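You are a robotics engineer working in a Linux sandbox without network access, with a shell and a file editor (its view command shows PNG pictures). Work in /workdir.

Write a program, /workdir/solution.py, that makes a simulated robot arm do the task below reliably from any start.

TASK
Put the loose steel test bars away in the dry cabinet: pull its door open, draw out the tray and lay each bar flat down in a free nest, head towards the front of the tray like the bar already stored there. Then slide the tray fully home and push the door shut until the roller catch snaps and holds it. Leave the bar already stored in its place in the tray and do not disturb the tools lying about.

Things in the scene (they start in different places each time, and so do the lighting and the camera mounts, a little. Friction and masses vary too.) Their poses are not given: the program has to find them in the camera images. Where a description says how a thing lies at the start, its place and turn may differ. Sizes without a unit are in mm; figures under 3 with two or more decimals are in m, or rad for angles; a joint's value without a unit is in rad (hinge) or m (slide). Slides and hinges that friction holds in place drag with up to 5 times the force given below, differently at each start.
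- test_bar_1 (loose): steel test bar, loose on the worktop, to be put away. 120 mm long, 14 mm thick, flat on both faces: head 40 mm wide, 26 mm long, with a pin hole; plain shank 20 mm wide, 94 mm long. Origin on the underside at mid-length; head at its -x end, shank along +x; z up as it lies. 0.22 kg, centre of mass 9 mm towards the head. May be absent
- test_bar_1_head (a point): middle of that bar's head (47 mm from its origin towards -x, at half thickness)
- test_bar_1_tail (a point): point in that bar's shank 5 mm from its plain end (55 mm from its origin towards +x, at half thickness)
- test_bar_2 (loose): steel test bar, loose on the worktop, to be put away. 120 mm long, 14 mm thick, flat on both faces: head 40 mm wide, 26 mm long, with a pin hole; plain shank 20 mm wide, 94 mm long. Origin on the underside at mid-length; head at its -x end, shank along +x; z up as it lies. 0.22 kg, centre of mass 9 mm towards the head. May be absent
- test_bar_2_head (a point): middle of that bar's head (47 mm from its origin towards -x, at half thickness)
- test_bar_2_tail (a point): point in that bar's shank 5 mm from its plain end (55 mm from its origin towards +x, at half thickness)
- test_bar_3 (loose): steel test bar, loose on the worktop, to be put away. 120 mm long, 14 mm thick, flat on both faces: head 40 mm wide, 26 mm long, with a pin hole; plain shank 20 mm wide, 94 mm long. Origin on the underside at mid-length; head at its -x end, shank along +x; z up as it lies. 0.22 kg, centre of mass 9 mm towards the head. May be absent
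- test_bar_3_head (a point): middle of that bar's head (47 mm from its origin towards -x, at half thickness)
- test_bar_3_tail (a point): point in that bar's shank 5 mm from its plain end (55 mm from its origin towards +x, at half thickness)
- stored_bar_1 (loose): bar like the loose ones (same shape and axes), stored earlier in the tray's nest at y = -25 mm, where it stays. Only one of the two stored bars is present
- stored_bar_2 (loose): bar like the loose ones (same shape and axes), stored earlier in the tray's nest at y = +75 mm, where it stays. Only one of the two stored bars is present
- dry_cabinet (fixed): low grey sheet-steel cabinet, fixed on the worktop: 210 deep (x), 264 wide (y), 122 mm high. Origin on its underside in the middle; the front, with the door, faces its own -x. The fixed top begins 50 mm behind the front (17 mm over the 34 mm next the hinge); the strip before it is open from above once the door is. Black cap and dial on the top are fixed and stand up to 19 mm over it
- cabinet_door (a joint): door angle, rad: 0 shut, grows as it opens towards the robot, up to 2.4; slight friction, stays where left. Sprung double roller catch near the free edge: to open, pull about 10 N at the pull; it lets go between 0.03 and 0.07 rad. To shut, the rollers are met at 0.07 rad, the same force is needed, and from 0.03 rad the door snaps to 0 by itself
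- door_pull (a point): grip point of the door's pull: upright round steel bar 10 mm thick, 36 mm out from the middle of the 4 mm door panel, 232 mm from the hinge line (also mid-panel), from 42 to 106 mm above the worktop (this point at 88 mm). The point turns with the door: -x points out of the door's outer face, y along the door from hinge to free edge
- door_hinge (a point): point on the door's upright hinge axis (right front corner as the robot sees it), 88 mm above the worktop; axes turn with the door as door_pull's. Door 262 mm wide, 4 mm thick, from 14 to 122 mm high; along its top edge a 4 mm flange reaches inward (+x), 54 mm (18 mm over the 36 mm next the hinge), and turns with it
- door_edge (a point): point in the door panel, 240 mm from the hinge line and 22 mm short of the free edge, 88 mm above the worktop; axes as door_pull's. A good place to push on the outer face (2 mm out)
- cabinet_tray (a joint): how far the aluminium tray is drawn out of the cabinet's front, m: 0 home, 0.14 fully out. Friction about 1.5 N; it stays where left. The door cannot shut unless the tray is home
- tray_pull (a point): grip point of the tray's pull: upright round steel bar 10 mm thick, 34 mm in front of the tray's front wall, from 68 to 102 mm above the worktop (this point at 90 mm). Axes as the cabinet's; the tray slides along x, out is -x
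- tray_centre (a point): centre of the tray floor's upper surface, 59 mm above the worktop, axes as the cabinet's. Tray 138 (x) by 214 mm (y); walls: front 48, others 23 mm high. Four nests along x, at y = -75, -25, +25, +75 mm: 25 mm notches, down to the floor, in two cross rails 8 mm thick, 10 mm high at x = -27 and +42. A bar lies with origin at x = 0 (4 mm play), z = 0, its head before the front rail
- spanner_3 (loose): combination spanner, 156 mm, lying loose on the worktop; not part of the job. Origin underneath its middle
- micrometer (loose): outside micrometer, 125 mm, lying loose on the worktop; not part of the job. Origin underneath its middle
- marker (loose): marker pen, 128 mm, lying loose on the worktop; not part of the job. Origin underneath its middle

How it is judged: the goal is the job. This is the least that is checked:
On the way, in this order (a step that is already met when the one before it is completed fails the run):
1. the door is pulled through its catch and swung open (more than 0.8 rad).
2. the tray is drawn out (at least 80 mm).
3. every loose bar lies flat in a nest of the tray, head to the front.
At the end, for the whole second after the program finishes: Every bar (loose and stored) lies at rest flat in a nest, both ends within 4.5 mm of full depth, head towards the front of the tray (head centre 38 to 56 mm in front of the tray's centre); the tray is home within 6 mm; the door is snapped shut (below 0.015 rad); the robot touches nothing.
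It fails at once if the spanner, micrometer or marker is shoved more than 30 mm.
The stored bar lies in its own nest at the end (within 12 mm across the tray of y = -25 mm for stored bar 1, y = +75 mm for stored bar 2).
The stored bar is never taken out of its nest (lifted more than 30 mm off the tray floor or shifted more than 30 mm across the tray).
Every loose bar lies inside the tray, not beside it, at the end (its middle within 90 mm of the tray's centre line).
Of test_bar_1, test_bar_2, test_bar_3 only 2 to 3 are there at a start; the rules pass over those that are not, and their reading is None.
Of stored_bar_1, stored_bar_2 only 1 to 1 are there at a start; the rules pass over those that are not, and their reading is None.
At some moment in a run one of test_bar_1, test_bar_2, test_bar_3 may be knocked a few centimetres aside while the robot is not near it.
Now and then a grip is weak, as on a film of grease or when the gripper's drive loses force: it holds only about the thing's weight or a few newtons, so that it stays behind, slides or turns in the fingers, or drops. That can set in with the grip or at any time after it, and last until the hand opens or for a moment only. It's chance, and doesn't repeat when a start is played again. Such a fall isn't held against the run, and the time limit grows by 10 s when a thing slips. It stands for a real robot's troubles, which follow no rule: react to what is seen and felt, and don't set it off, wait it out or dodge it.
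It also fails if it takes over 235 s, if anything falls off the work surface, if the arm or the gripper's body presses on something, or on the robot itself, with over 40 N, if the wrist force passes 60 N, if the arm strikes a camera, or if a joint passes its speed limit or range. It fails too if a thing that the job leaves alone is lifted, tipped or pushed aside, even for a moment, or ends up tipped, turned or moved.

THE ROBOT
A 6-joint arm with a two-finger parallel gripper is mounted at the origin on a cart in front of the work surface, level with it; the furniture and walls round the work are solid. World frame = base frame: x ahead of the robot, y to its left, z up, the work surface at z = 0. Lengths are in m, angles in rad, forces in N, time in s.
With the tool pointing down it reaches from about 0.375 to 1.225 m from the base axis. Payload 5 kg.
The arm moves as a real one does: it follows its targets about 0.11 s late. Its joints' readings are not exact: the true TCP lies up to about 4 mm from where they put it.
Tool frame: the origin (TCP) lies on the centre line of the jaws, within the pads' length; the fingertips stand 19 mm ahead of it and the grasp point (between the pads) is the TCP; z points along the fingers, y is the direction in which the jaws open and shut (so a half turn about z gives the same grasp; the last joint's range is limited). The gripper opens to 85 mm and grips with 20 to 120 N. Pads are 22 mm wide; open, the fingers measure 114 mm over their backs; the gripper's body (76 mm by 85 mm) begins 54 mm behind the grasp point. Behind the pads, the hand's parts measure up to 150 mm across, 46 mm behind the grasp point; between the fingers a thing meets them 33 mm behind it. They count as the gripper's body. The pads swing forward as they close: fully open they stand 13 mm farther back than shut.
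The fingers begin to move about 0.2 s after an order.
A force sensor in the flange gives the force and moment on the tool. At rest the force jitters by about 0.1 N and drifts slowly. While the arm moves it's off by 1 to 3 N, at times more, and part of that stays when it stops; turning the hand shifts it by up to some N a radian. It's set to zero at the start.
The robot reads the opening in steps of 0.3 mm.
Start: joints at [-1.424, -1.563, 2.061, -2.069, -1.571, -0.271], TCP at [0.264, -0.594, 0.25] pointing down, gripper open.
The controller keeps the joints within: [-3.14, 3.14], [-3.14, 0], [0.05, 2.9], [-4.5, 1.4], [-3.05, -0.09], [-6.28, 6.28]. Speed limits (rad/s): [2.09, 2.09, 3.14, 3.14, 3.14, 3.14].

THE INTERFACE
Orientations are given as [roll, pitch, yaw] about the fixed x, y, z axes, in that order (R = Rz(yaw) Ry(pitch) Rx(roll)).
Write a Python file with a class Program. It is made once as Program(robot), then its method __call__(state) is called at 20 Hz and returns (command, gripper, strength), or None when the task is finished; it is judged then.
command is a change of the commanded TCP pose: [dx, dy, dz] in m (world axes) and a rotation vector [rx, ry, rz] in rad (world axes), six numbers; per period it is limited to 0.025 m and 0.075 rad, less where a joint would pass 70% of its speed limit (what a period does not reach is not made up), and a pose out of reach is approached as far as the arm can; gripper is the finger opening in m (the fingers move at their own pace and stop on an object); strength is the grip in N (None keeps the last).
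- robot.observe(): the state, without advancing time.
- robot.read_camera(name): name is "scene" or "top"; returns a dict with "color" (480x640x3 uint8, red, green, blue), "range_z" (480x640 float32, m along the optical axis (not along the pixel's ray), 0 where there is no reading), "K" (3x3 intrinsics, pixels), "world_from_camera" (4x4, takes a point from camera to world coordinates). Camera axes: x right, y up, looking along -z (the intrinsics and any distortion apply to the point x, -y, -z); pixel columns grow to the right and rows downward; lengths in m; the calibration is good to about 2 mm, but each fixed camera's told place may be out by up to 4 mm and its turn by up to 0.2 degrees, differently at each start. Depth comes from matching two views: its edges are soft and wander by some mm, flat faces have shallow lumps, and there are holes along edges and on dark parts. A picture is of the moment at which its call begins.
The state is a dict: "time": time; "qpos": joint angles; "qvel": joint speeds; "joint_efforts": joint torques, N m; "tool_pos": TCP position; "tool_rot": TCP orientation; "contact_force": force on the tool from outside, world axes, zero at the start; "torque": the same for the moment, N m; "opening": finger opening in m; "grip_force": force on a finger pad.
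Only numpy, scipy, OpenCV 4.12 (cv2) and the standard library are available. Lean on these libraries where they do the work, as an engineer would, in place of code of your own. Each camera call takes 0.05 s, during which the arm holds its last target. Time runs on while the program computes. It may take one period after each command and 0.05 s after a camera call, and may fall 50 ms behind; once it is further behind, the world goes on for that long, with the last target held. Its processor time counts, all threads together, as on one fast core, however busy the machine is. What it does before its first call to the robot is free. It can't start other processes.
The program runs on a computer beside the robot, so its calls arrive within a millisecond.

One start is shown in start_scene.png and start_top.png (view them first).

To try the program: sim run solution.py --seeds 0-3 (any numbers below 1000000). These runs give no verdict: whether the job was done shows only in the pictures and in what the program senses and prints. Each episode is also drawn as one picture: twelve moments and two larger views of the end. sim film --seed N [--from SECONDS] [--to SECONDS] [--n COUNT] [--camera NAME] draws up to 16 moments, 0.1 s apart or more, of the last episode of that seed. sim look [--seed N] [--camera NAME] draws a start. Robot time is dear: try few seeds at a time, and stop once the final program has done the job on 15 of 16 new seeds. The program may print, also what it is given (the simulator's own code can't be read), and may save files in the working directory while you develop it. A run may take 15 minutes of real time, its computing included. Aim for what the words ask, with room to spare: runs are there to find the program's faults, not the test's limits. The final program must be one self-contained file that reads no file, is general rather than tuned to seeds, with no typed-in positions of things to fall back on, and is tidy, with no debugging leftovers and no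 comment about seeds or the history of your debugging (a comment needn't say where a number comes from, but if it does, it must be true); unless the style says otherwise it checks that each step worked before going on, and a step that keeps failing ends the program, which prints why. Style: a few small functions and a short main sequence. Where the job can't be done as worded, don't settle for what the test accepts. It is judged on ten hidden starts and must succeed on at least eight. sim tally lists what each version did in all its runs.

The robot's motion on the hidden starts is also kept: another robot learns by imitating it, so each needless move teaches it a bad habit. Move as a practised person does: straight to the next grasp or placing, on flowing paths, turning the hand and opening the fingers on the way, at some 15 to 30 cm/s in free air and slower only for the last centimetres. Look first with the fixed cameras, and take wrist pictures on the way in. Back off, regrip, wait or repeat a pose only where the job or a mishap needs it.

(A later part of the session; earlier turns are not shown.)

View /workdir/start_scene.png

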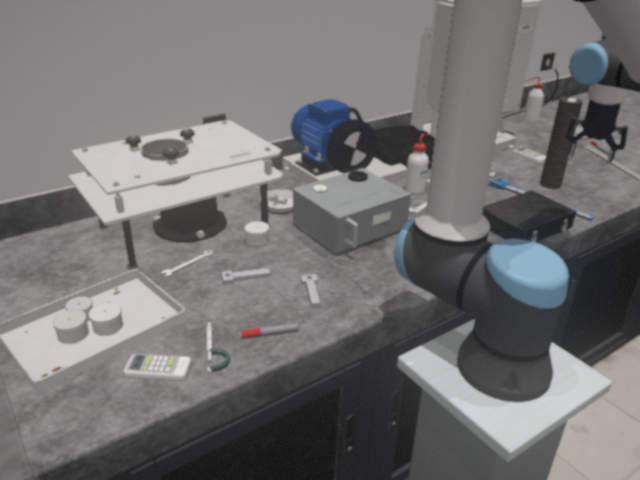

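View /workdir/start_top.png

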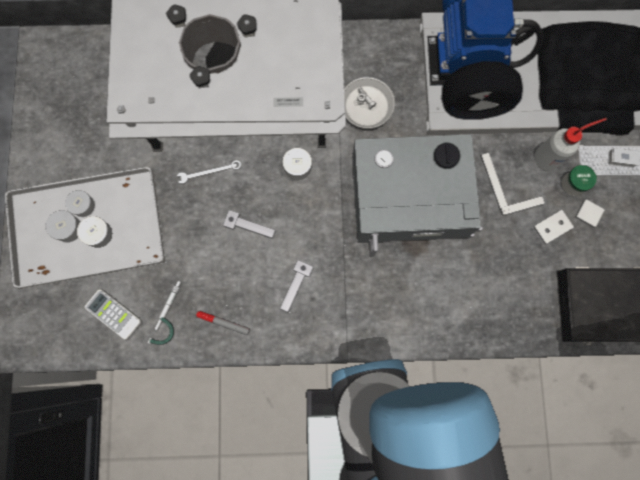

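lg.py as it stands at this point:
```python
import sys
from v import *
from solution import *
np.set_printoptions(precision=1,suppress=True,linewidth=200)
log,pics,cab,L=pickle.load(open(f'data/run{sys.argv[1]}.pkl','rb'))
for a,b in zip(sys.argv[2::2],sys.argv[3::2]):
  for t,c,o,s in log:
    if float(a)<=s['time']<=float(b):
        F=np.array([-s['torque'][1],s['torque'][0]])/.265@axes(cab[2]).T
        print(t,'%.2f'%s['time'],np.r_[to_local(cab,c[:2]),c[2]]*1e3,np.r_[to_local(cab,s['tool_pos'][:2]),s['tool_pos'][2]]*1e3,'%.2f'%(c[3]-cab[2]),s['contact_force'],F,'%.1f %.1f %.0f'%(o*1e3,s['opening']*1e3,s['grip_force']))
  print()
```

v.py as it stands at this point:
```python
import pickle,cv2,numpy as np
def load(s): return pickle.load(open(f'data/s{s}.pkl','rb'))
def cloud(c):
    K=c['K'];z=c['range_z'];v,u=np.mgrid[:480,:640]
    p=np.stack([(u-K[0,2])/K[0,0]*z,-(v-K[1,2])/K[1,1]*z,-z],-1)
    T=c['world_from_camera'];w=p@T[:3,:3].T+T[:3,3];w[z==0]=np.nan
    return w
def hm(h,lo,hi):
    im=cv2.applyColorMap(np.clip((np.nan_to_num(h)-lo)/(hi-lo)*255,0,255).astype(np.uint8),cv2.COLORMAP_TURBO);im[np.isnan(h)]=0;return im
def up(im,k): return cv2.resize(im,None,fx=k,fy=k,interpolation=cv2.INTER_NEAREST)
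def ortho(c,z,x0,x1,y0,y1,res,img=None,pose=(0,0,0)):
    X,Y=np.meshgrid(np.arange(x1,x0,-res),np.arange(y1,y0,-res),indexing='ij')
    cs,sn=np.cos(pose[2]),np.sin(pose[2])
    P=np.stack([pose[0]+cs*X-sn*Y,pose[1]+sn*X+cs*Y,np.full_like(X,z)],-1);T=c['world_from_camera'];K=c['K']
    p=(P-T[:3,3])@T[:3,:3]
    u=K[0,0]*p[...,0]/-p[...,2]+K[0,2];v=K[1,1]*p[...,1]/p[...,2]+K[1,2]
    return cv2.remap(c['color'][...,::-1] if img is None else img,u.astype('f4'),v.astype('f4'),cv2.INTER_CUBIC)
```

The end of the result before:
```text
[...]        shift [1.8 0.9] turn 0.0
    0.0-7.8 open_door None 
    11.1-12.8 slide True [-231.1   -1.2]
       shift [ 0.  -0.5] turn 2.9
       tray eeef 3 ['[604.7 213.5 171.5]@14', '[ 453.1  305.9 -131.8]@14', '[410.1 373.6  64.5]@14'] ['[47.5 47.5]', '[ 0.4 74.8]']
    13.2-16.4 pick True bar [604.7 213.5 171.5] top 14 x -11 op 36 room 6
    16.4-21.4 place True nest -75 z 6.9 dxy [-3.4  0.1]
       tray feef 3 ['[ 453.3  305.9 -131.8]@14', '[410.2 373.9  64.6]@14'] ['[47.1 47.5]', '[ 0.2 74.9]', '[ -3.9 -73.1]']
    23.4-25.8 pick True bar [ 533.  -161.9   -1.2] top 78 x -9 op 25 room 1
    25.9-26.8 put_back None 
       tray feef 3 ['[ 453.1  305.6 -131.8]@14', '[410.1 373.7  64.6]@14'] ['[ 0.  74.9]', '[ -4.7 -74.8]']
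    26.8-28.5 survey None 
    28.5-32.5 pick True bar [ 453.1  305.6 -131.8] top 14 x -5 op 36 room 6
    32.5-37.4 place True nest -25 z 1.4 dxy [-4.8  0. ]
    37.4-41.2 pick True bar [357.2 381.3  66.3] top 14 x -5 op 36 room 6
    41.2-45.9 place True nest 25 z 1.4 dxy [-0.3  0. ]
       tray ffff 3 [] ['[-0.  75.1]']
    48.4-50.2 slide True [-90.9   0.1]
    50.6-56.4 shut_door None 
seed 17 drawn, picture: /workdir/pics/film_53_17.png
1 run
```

```bash
cd /workdir; python3 lg.py 17 25.4 26.9| cut -c1-140
```

```text
pick 25.40 [-140.9  -73.5   87. ] [-141.   -73.5   87.4] 0.04 [-2.7 -2.2  0.4] [0.3 0.3] 0.0 25.0 0
pick 25.45 [-140.9  -73.5   87. ] [-141.   -73.5   87.1] 0.04 [-2.1 -2.   0.3] [0.2 0.2] 0.0 25.0 0
pick 25.50 [-140.9  -73.5   87. ] [-141.   -73.5   87. ] 0.04 [-2.2 -2.5  0.8] [0.3 0.3] 0.0 25.0 0
pick 25.55 [-140.9  -73.5   87. ] [-140.9  -73.5   87. ] 0.04 [-2.3 -2.   0.6] [0.3 0.3] 0.0 25.0 0
pick 25.60 [-140.9  -73.5   87. ] [-140.9  -73.5   87. ] 0.04 [-2.2 -1.8  0.6] [0.3 0.3] 0.0 25.0 0
pick 25.65 [-140.9  -73.5   87. ] [-140.9  -73.5   87. ] 0.04 [-3.2 -7.7  7.3] [ 0.4 -5.4] 0.0 19.3 17
pick 25.70 [-140.9  -73.5   87. ] [-140.7  -73.6   87.1] 0.04 [-2.9 -2.8  3.1] [-0.2 -0.2] 0.0 18.5 34
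pick 25.75 [-140.9  -73.5   87. ] [-140.7  -73.6   87.1] 0.04 [-3.  -2.9  3.1] [ 0.  -0.4] 0.0 18.5 34
 25.80 [-140.9  -73.5   87. ] [-140.7  -73.6   87.1] 0.04 [-2.9 -2.8  3.3] [ 0.  -0.3] 0.0 18.5 34
 25.85 [-140.9  -73.5   87. ] [-140.7  -73.6   87.1] 0.04 [-3.1 -2.8  3.2] [ 0.  -0.4] 0.0 18.5 34
 25.90 [-140.9  -73.5   87. ] [-140.8  -73.6   87.1] 0.04 [-2.8 -3.1  3.1] [ 0.  -0.3] 0.0 18.5 34
put_back 25.95 [-140.9  -73.5   87.2] [-140.7  -73.6   87.1] 0.04 [-2.8 -2.7  3.1] [ 0.1 -0.3] 0.0 18.5 34
put_back 26.00 [-140.9  -73.5   88.3] [-140.7  -73.6   87.2] 0.04 [-2.4 -3.1  2.4] [ 0.3 -0.5] 0.0 18.5 34
put_back 26.05 [-140.9  -73.5   90.8] [-140.8  -73.6   87.2] 0.04 [-2.  -3.4 -1.1] [ 0.7 -1. ] 0.0 18.5 33
put_back 26.10 [-140.9  -73.5   95.3] [-141.   -73.5   87.6] 0.04 [-2.1 -3.9 -3.2] [ 0.4 -1.4] 0.0 18.5 33
put_back 26.15 [-140.9  -73.5  101.8] [-141.1  -73.5   88.9] 0.04 [-2.3 -4.6 -3.9] [ 0.2 -1.7] 0.0 18.5 33
put_back 26.20 [-140.9  -73.5  109.7] [-141.2  -73.5   91.6] 0.04 [-1.8 -4.4 -2.1] [ 0.3 -2.1] 0.0 18.5 30
put_back 26.25 [-140.9  -73.5  118.5] [-141.1  -73.5   96.1] 0.04 [-2.1 -1.4 -1.3] [0.3 0.4] 0.0 13.1 0
put_back 26.30 [-141.1  -73.4  104.2] [-141.1  -73.4  102.2] 0.04 [-2.1 -1.  -0.8] [0.3 0.4] 0.0 4.9 0
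put_back 26.35 [-141.1  -73.4  104.2] [-140.9  -73.5  108.8] 0.04 [-2.4 -2.7  4.6] [0.2 0.5] 30.0 0.3 0
put_back 26.40 [-141.1  -73.4  104.2] [-140.1  -73.9  109.7] 0.04 [-2.2 -2.8  1.8] [0.6 0.1] 30.0 0.0 0
put_back 26.45 [-141.1  -73.4  104.2] [-140.6  -73.7  107.2] 0.04 [-2.9 -1.8 -0.1] [0.2 0.3] 30.0 0.0 0
put_back 26.50 [-141.1  -73.4  104.2] [-141.   -73.5  105.4] 0.04 [-3.2 -1.5 -0.5] [0.2 0.3] 30.0 0.0 0
put_back 26.55 [-141.1  -73.4  104.2] [-141.2  -73.4  104.6] 0.04 [-2.6 -1.8  0.4] [0.2 0.3] 30.0 0.0 0
put_back 26.60 [-141.1  -73.4  104.2] [-141.2  -73.4  104.3] 0.04 [-2.4 -1.9  0.8] [0.2 0.3] 30.0 6.0 0
put_back 26.65 [-141.1  -73.4  104.2] [-141.1  -73.4  104.2] 0.04 [-2.1 -2.1  0.7] [0.2 0.3] 30.0 13.3 0
put_back 26.70 [-141.1  -73.4  104.2] [-141.1  -73.4  104.2] 0.04 [-2.4 -2.2  0.7] [0.2 0.3] 30.0 20.7 0
survey 26.75 [-141.1  -73.4  104.4] [-141.1  -73.4  104.2] 0.04 [-2.1 -2.4  0.7] [0.2 0.3] 30.0 28.3 0
survey 26.80 [-141.1  -73.4  105.5] [-141.1  -73.4  104.2] 0.04 [-2.2 -2.2  0.4] [0.2 0.3] 30.0 29.9 0
survey 26.85 [-141.1  -73.4  108.1] [-141.1  -73.4  104.3] 0.04 [-2.4 -2.1  0.6] [0.2 0.2] 30.0 29.9 0
survey 26.90 [-141.1  -73.4  112.6] [-141.2  -73.4  104.8] 0.04 [-2.4 -1.4 -0. ] [0.2 0.3] 30.0 29.9 0
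```

```bash
cd /workdir; python3 lg.py 9 59.2 59.9| cut -c1-140; sim run solution.py --seeds 100-107
```

```text
pick 59.20 [-113.8  431.8   23.5] [-113.8  431.7   23.5] 0.12 [-2.1  4.4 -0.2] [-0.  -0.2] 0.0 35.9 0
pick 59.25 [-113.8  431.8   23.5] [-113.8  431.7   23.5] 0.12 [-1.8  4.4 -0.5] [-0.  -0.1] 0.0 30.2 0
pick 59.30 [-113.8  431.8   23.5] [-113.8  431.8   23.5] 0.12 [-2.6  0.2  3.8] [-0.1 -5.8] 0.0 22.8 3
pick 59.35 [-113.8  431.8   23.5] [-113.6  431.8   23.7] 0.12 [-1.8  5.1  2.2] [0.5 0.4] 0.0 19.0 30
place 59.40 [-113.8  431.8   23.7] [-113.6  431.8   23.6] 0.12 [-2.   4.9  1.9] [0.3 0.2] 0.0 19.0 30
place 59.45 [-113.8  431.8   24.8] [-113.6  431.8   23.6] 0.12 [-1.8  5.2  1.2] [0.5 0.3] 0.0 19.0 30
place 59.50 [-113.8  431.8   27.4] [-113.7  431.8   23.7] 0.12 [-1.8  4.7 -2.7] [ 0.1 -0.1] 0.0 19.0 30
place 59.55 [-113.8  431.8   31.9] [-113.9  431.7   24. ] 0.12 [-2.3  4.3 -3. ] [-0.1 -0.1] 0.0 19.3 25
place 59.60 [-113.8  431.8   38.3] [-114.   431.7   25.4] 0.12 [-1.8  4.7 -2.3] [-0.   0.1] 0.0 19.6 10
place 59.65 [-113.8  431.8   46.2] [-114.   431.7   28.2] 0.12 [-2.   5.5 -2.2] [-0.   0.1] 0.0 19.6 7
place 59.70 [-113.8  431.8   55. ] [-114.1  431.7   32.6] 0.12 [-2.6  5.2 -2. ] [-0.   0.2] 0.0 19.6 2
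place 59.75 [-110.2  431.7   39.2] [-114.   431.7   38.7] 0.12 [-1.5  5.7 -1.7] [ 0.1 -0.2] 0.0 12.8 0
 59.80 [-110.2  431.7   39.2] [-113.6  431.7   45.3] 0.12 [-2.2  6.2  4.5] [-0.6 -0.2] 0.0 4.9 0
 59.85 [-110.2  431.7   39.2] [-111.6  432.    45.8] 0.12 [-1.2  4.7  1.7] [ 0.4 -0.1] 0.0 0.3 0
 59.90 [-110.2  431.7   39.2] [-110.8  431.8   42.7] 0.12 [-1.3  4.9 -0.6] [ 0.1 -0.2] 0.0 0.0 0

seed 100: ran (49.5 s)
  peaks (forces smoothed over 0.04 s; joint_speed as a share of its limit): {'wrist_N': 28.92, 'joint_speed': 0.57}
seed 101: ran (49.55 s)
  peaks (forces smoothed over 0.04 s; joint_speed as a share of its limit): {'wrist_N': 29.41, 'joint_speed': 0.58}
seed 102: ran (49.9 s, 0.05 s of it while the program computed)
  peaks (forces smoothed over 0.04 s; joint_speed as a share of its limit): {'wrist_N': 29.92, 'joint_speed': 0.57}
seed 103: ran (47.65 s, 0.05 s of it while the program computed)
  peaks (forces smoothed over 0.04 s; joint_speed as a share of its limit): {'wrist_N': 22.94, 'joint_speed': 0.51}
seed 104: ran (72.8 s)
  peaks (forces smoothed over 0.04 s; joint_speed as a share of its limit): {'wrist_N': 31.58, 'joint_speed': 0.56}
seed 105: ran (40.25 s)
  peaks (forces smoothed over 0.04 s; joint_speed as a share of its limit): {'wrist_N': 29.34, 'joint_speed': 0.53}
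seed 106: ran (49.71 s, 0.06 s of it while the program computed)
  peaks (forces smoothed over 0.04 s; joint_speed as a share of its limit): {'wrist_N': 21.61, 'joint_speed': 0.51}
seed 107: ran (52.85 s, 0.05 s of it while the program computed)
  peaks (forces smoothed over 0.04 s; joint_speed as a share of its limit): {'wrist_N': 29.85, 'joint_speed': 0.56}
seed 100 drawn, picture: /workdir/pics/film_61_100.png
seed 101 drawn, picture: /workdir/pics/film_61_101.png
seed 102 drawn, picture: /workdir/pics/film_61_102.png
seed 103 drawn, picture: /workdir/pics/film_61_103.png
seed 104 drawn, picture: /workdir/pics/film_61_104.png
seed 105 drawn, picture: /workdir/pics/film_61_105.png
seed 106 drawn, picture: /workdir/pics/film_61_106.png
seed 107 drawn, picture: /workdir/pics/film_61_107.png
8 run
```

```bash
cd /workdir; sim run solution.py --seeds 108-115 | sed 's/peaks (.*): //'; sim film --seed 104 --from 13 --to 66 --n 16 --camera top
```

```text
seed 108: ran (85.7 s)
  {'wrist_N': 29.7, 'joint_speed': 0.57}
seed 109: ran (48.35 s)
  {'wrist_N': 29.25, 'joint_speed': 0.54}
seed 110: ran (48.15 s)
  {'wrist_N': 29.52, 'joint_speed': 0.52}
seed 111: ran (49.1 s)
  {'wrist_N': 30.29, 'joint_speed': 0.52}
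seed 112: ran (48.95 s)
  {'wrist_N': 28.65, 'joint_speed': 0.55}
seed 113: ran (49.65 s)
  {'wrist_N': 30.41, 'joint_speed': 0.52}
seed 114: ran (49.45 s, 0.05 s of it while the program computed)
  {'wrist_N': 29.57, 'joint_speed': 0.59}
seed 115: ran (49.35 s)
  {'wrist_N': 23.03, 'joint_speed': 0.53}
seed 108 drawn, picture: /workdir/pics/film_69_108.png
seed 109 drawn, picture: /workdir/pics/film_69_109.png
seed 110 drawn, picture: /workdir/pics/film_69_110.png
seed 111 drawn, picture: /workdir/pics/film_69_111.png
seed 112 drawn, picture: /workdir/pics/film_69_112.png
seed 113 drawn, picture: /workdir/pics/film_69_113.png
seed 114 drawn, picture: /workdir/pics/film_69_114.png
seed 115 drawn, picture: /workdir/pics/film_69_115.png
8 run
picture: /workdir/pics/part_0_104.png
```

View /workdir/pics/part_0_104.png

```bash
cd /workdir; sim film --seed 108 --from 13 --to 80 --n 16 --camera top; sim film --seed 100 --from 40.3 --to 40.3 --n 1 --camera top; python3 -c "
import cv2,glob
for f in glob.glob('pics/part*'): print(f,cv2.imread(f).shape)"; sim tally | tail -8
```

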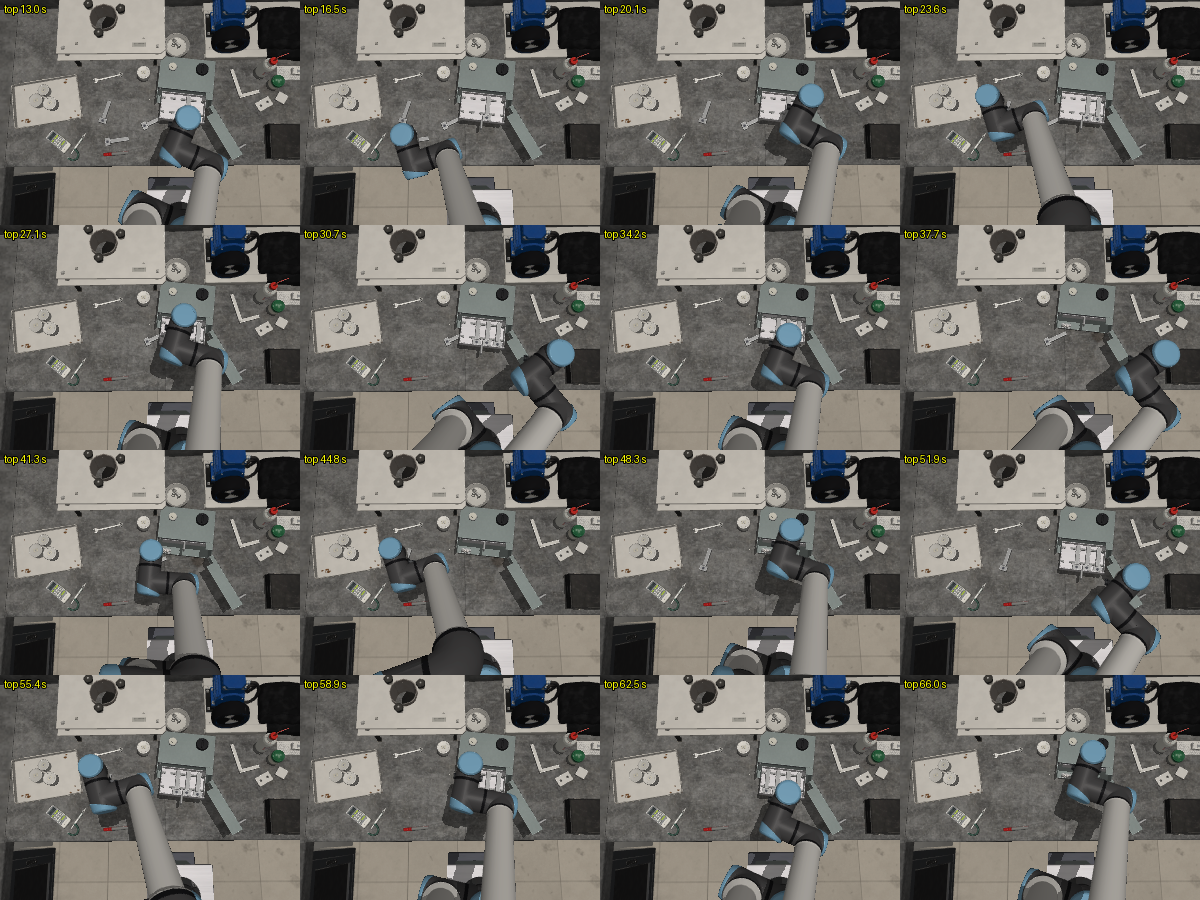

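```text
picture: /workdir/pics/part_1_108.png
picture: /workdir/pics/part_2_100.png
pics/part_1_108.png (900, 1200, 3)
pics/part_2_100.png (450, 1200, 3)
pics/part_0_104.png (900, 1200, 3)
version 13, dev.py: 2 runs, on seeds 9,13; peak wrist force 30 N, highest fall 48 mm, largest shift of a thing to be left alone 0 mm
version 14, dev.py: 2 runs, on seeds 14-15; peak wrist force 28 N, highest fall 3 mm, largest shift of a thing to be left alone 0 mm
version 15, dev.py: 1 runs, on seeds 9; peak wrist force 30 N, highest fall 47 mm, largest shift of a thing to be left alone 0 mm
version 16, dev.py: 3 runs, on seeds 16-18; peak wrist force 30 N, highest fall 48 mm, largest shift of a thing to be left alone 47 mm
version 17, dev.py: 1 runs, on seeds 17; peak wrist force 29 N, highest fall 15 mm, largest shift of a thing to be left alone 47 mm
version 18, dev.py: 1 runs, on seeds 18; peak wrist force 29 N, highest fall 18 mm, largest shift of a thing to be left alone 0 mm
version 19, dev.py: 1 runs, on seeds 17; peak wrist force 29 N, highest fall 3 mm, largest shift of a thing to be left alone 47 mm
version 20, solution.py as it stands: 16 runs, on seeds 100-115; peak wrist force 32 N, highest fall 3 mm, largest shift of a thing to be left alone 0 mm
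```

View /workdir/pics/part_1_108.png

```bash
cd /workdir; python3 - <<'E'
from v import *
log,pics,cab,L=pickle.load(open('data/run17.pkl','rb'))
o=[]
for t,n,c in pics:
    if n=='top':
        im=up(c['color'][200:380,110:350,::-1].copy(),2);cv2.putText(im,'%.1f'%t,(5,20),0,.7,(0,0,255),2);o.append(im)
while len(o)%4:o.append(o[0]*0)
cv2.imwrite('m.png',np.vstack([np.hstack(o[i:i+4]) for i in range(0,len(o),4)]))
E
sim look --seed 104 --camera top; sim look --seed 108 --camera top
```

View /workdir/m.png

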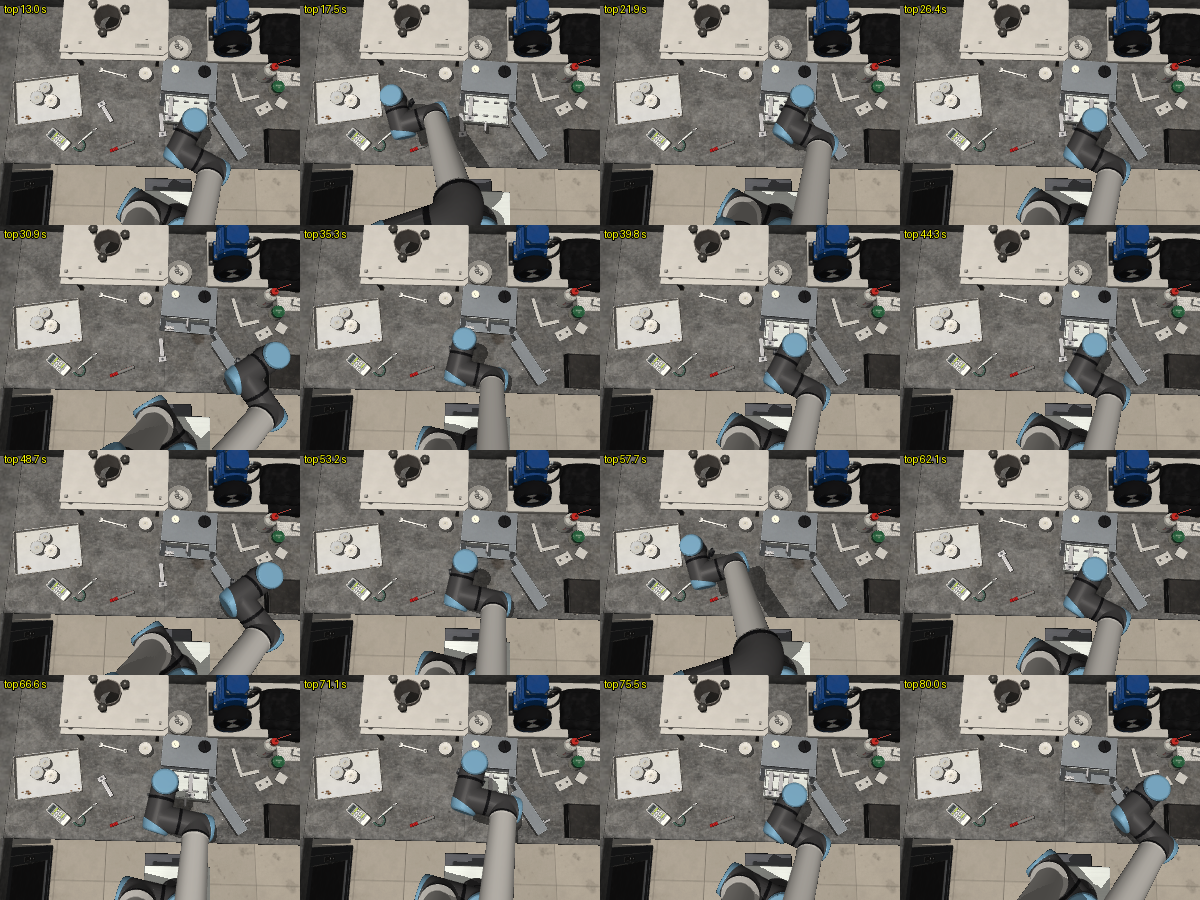

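```text
picture: /workdir/pics/look_1.png
picture: /workdir/pics/look_2.png
```

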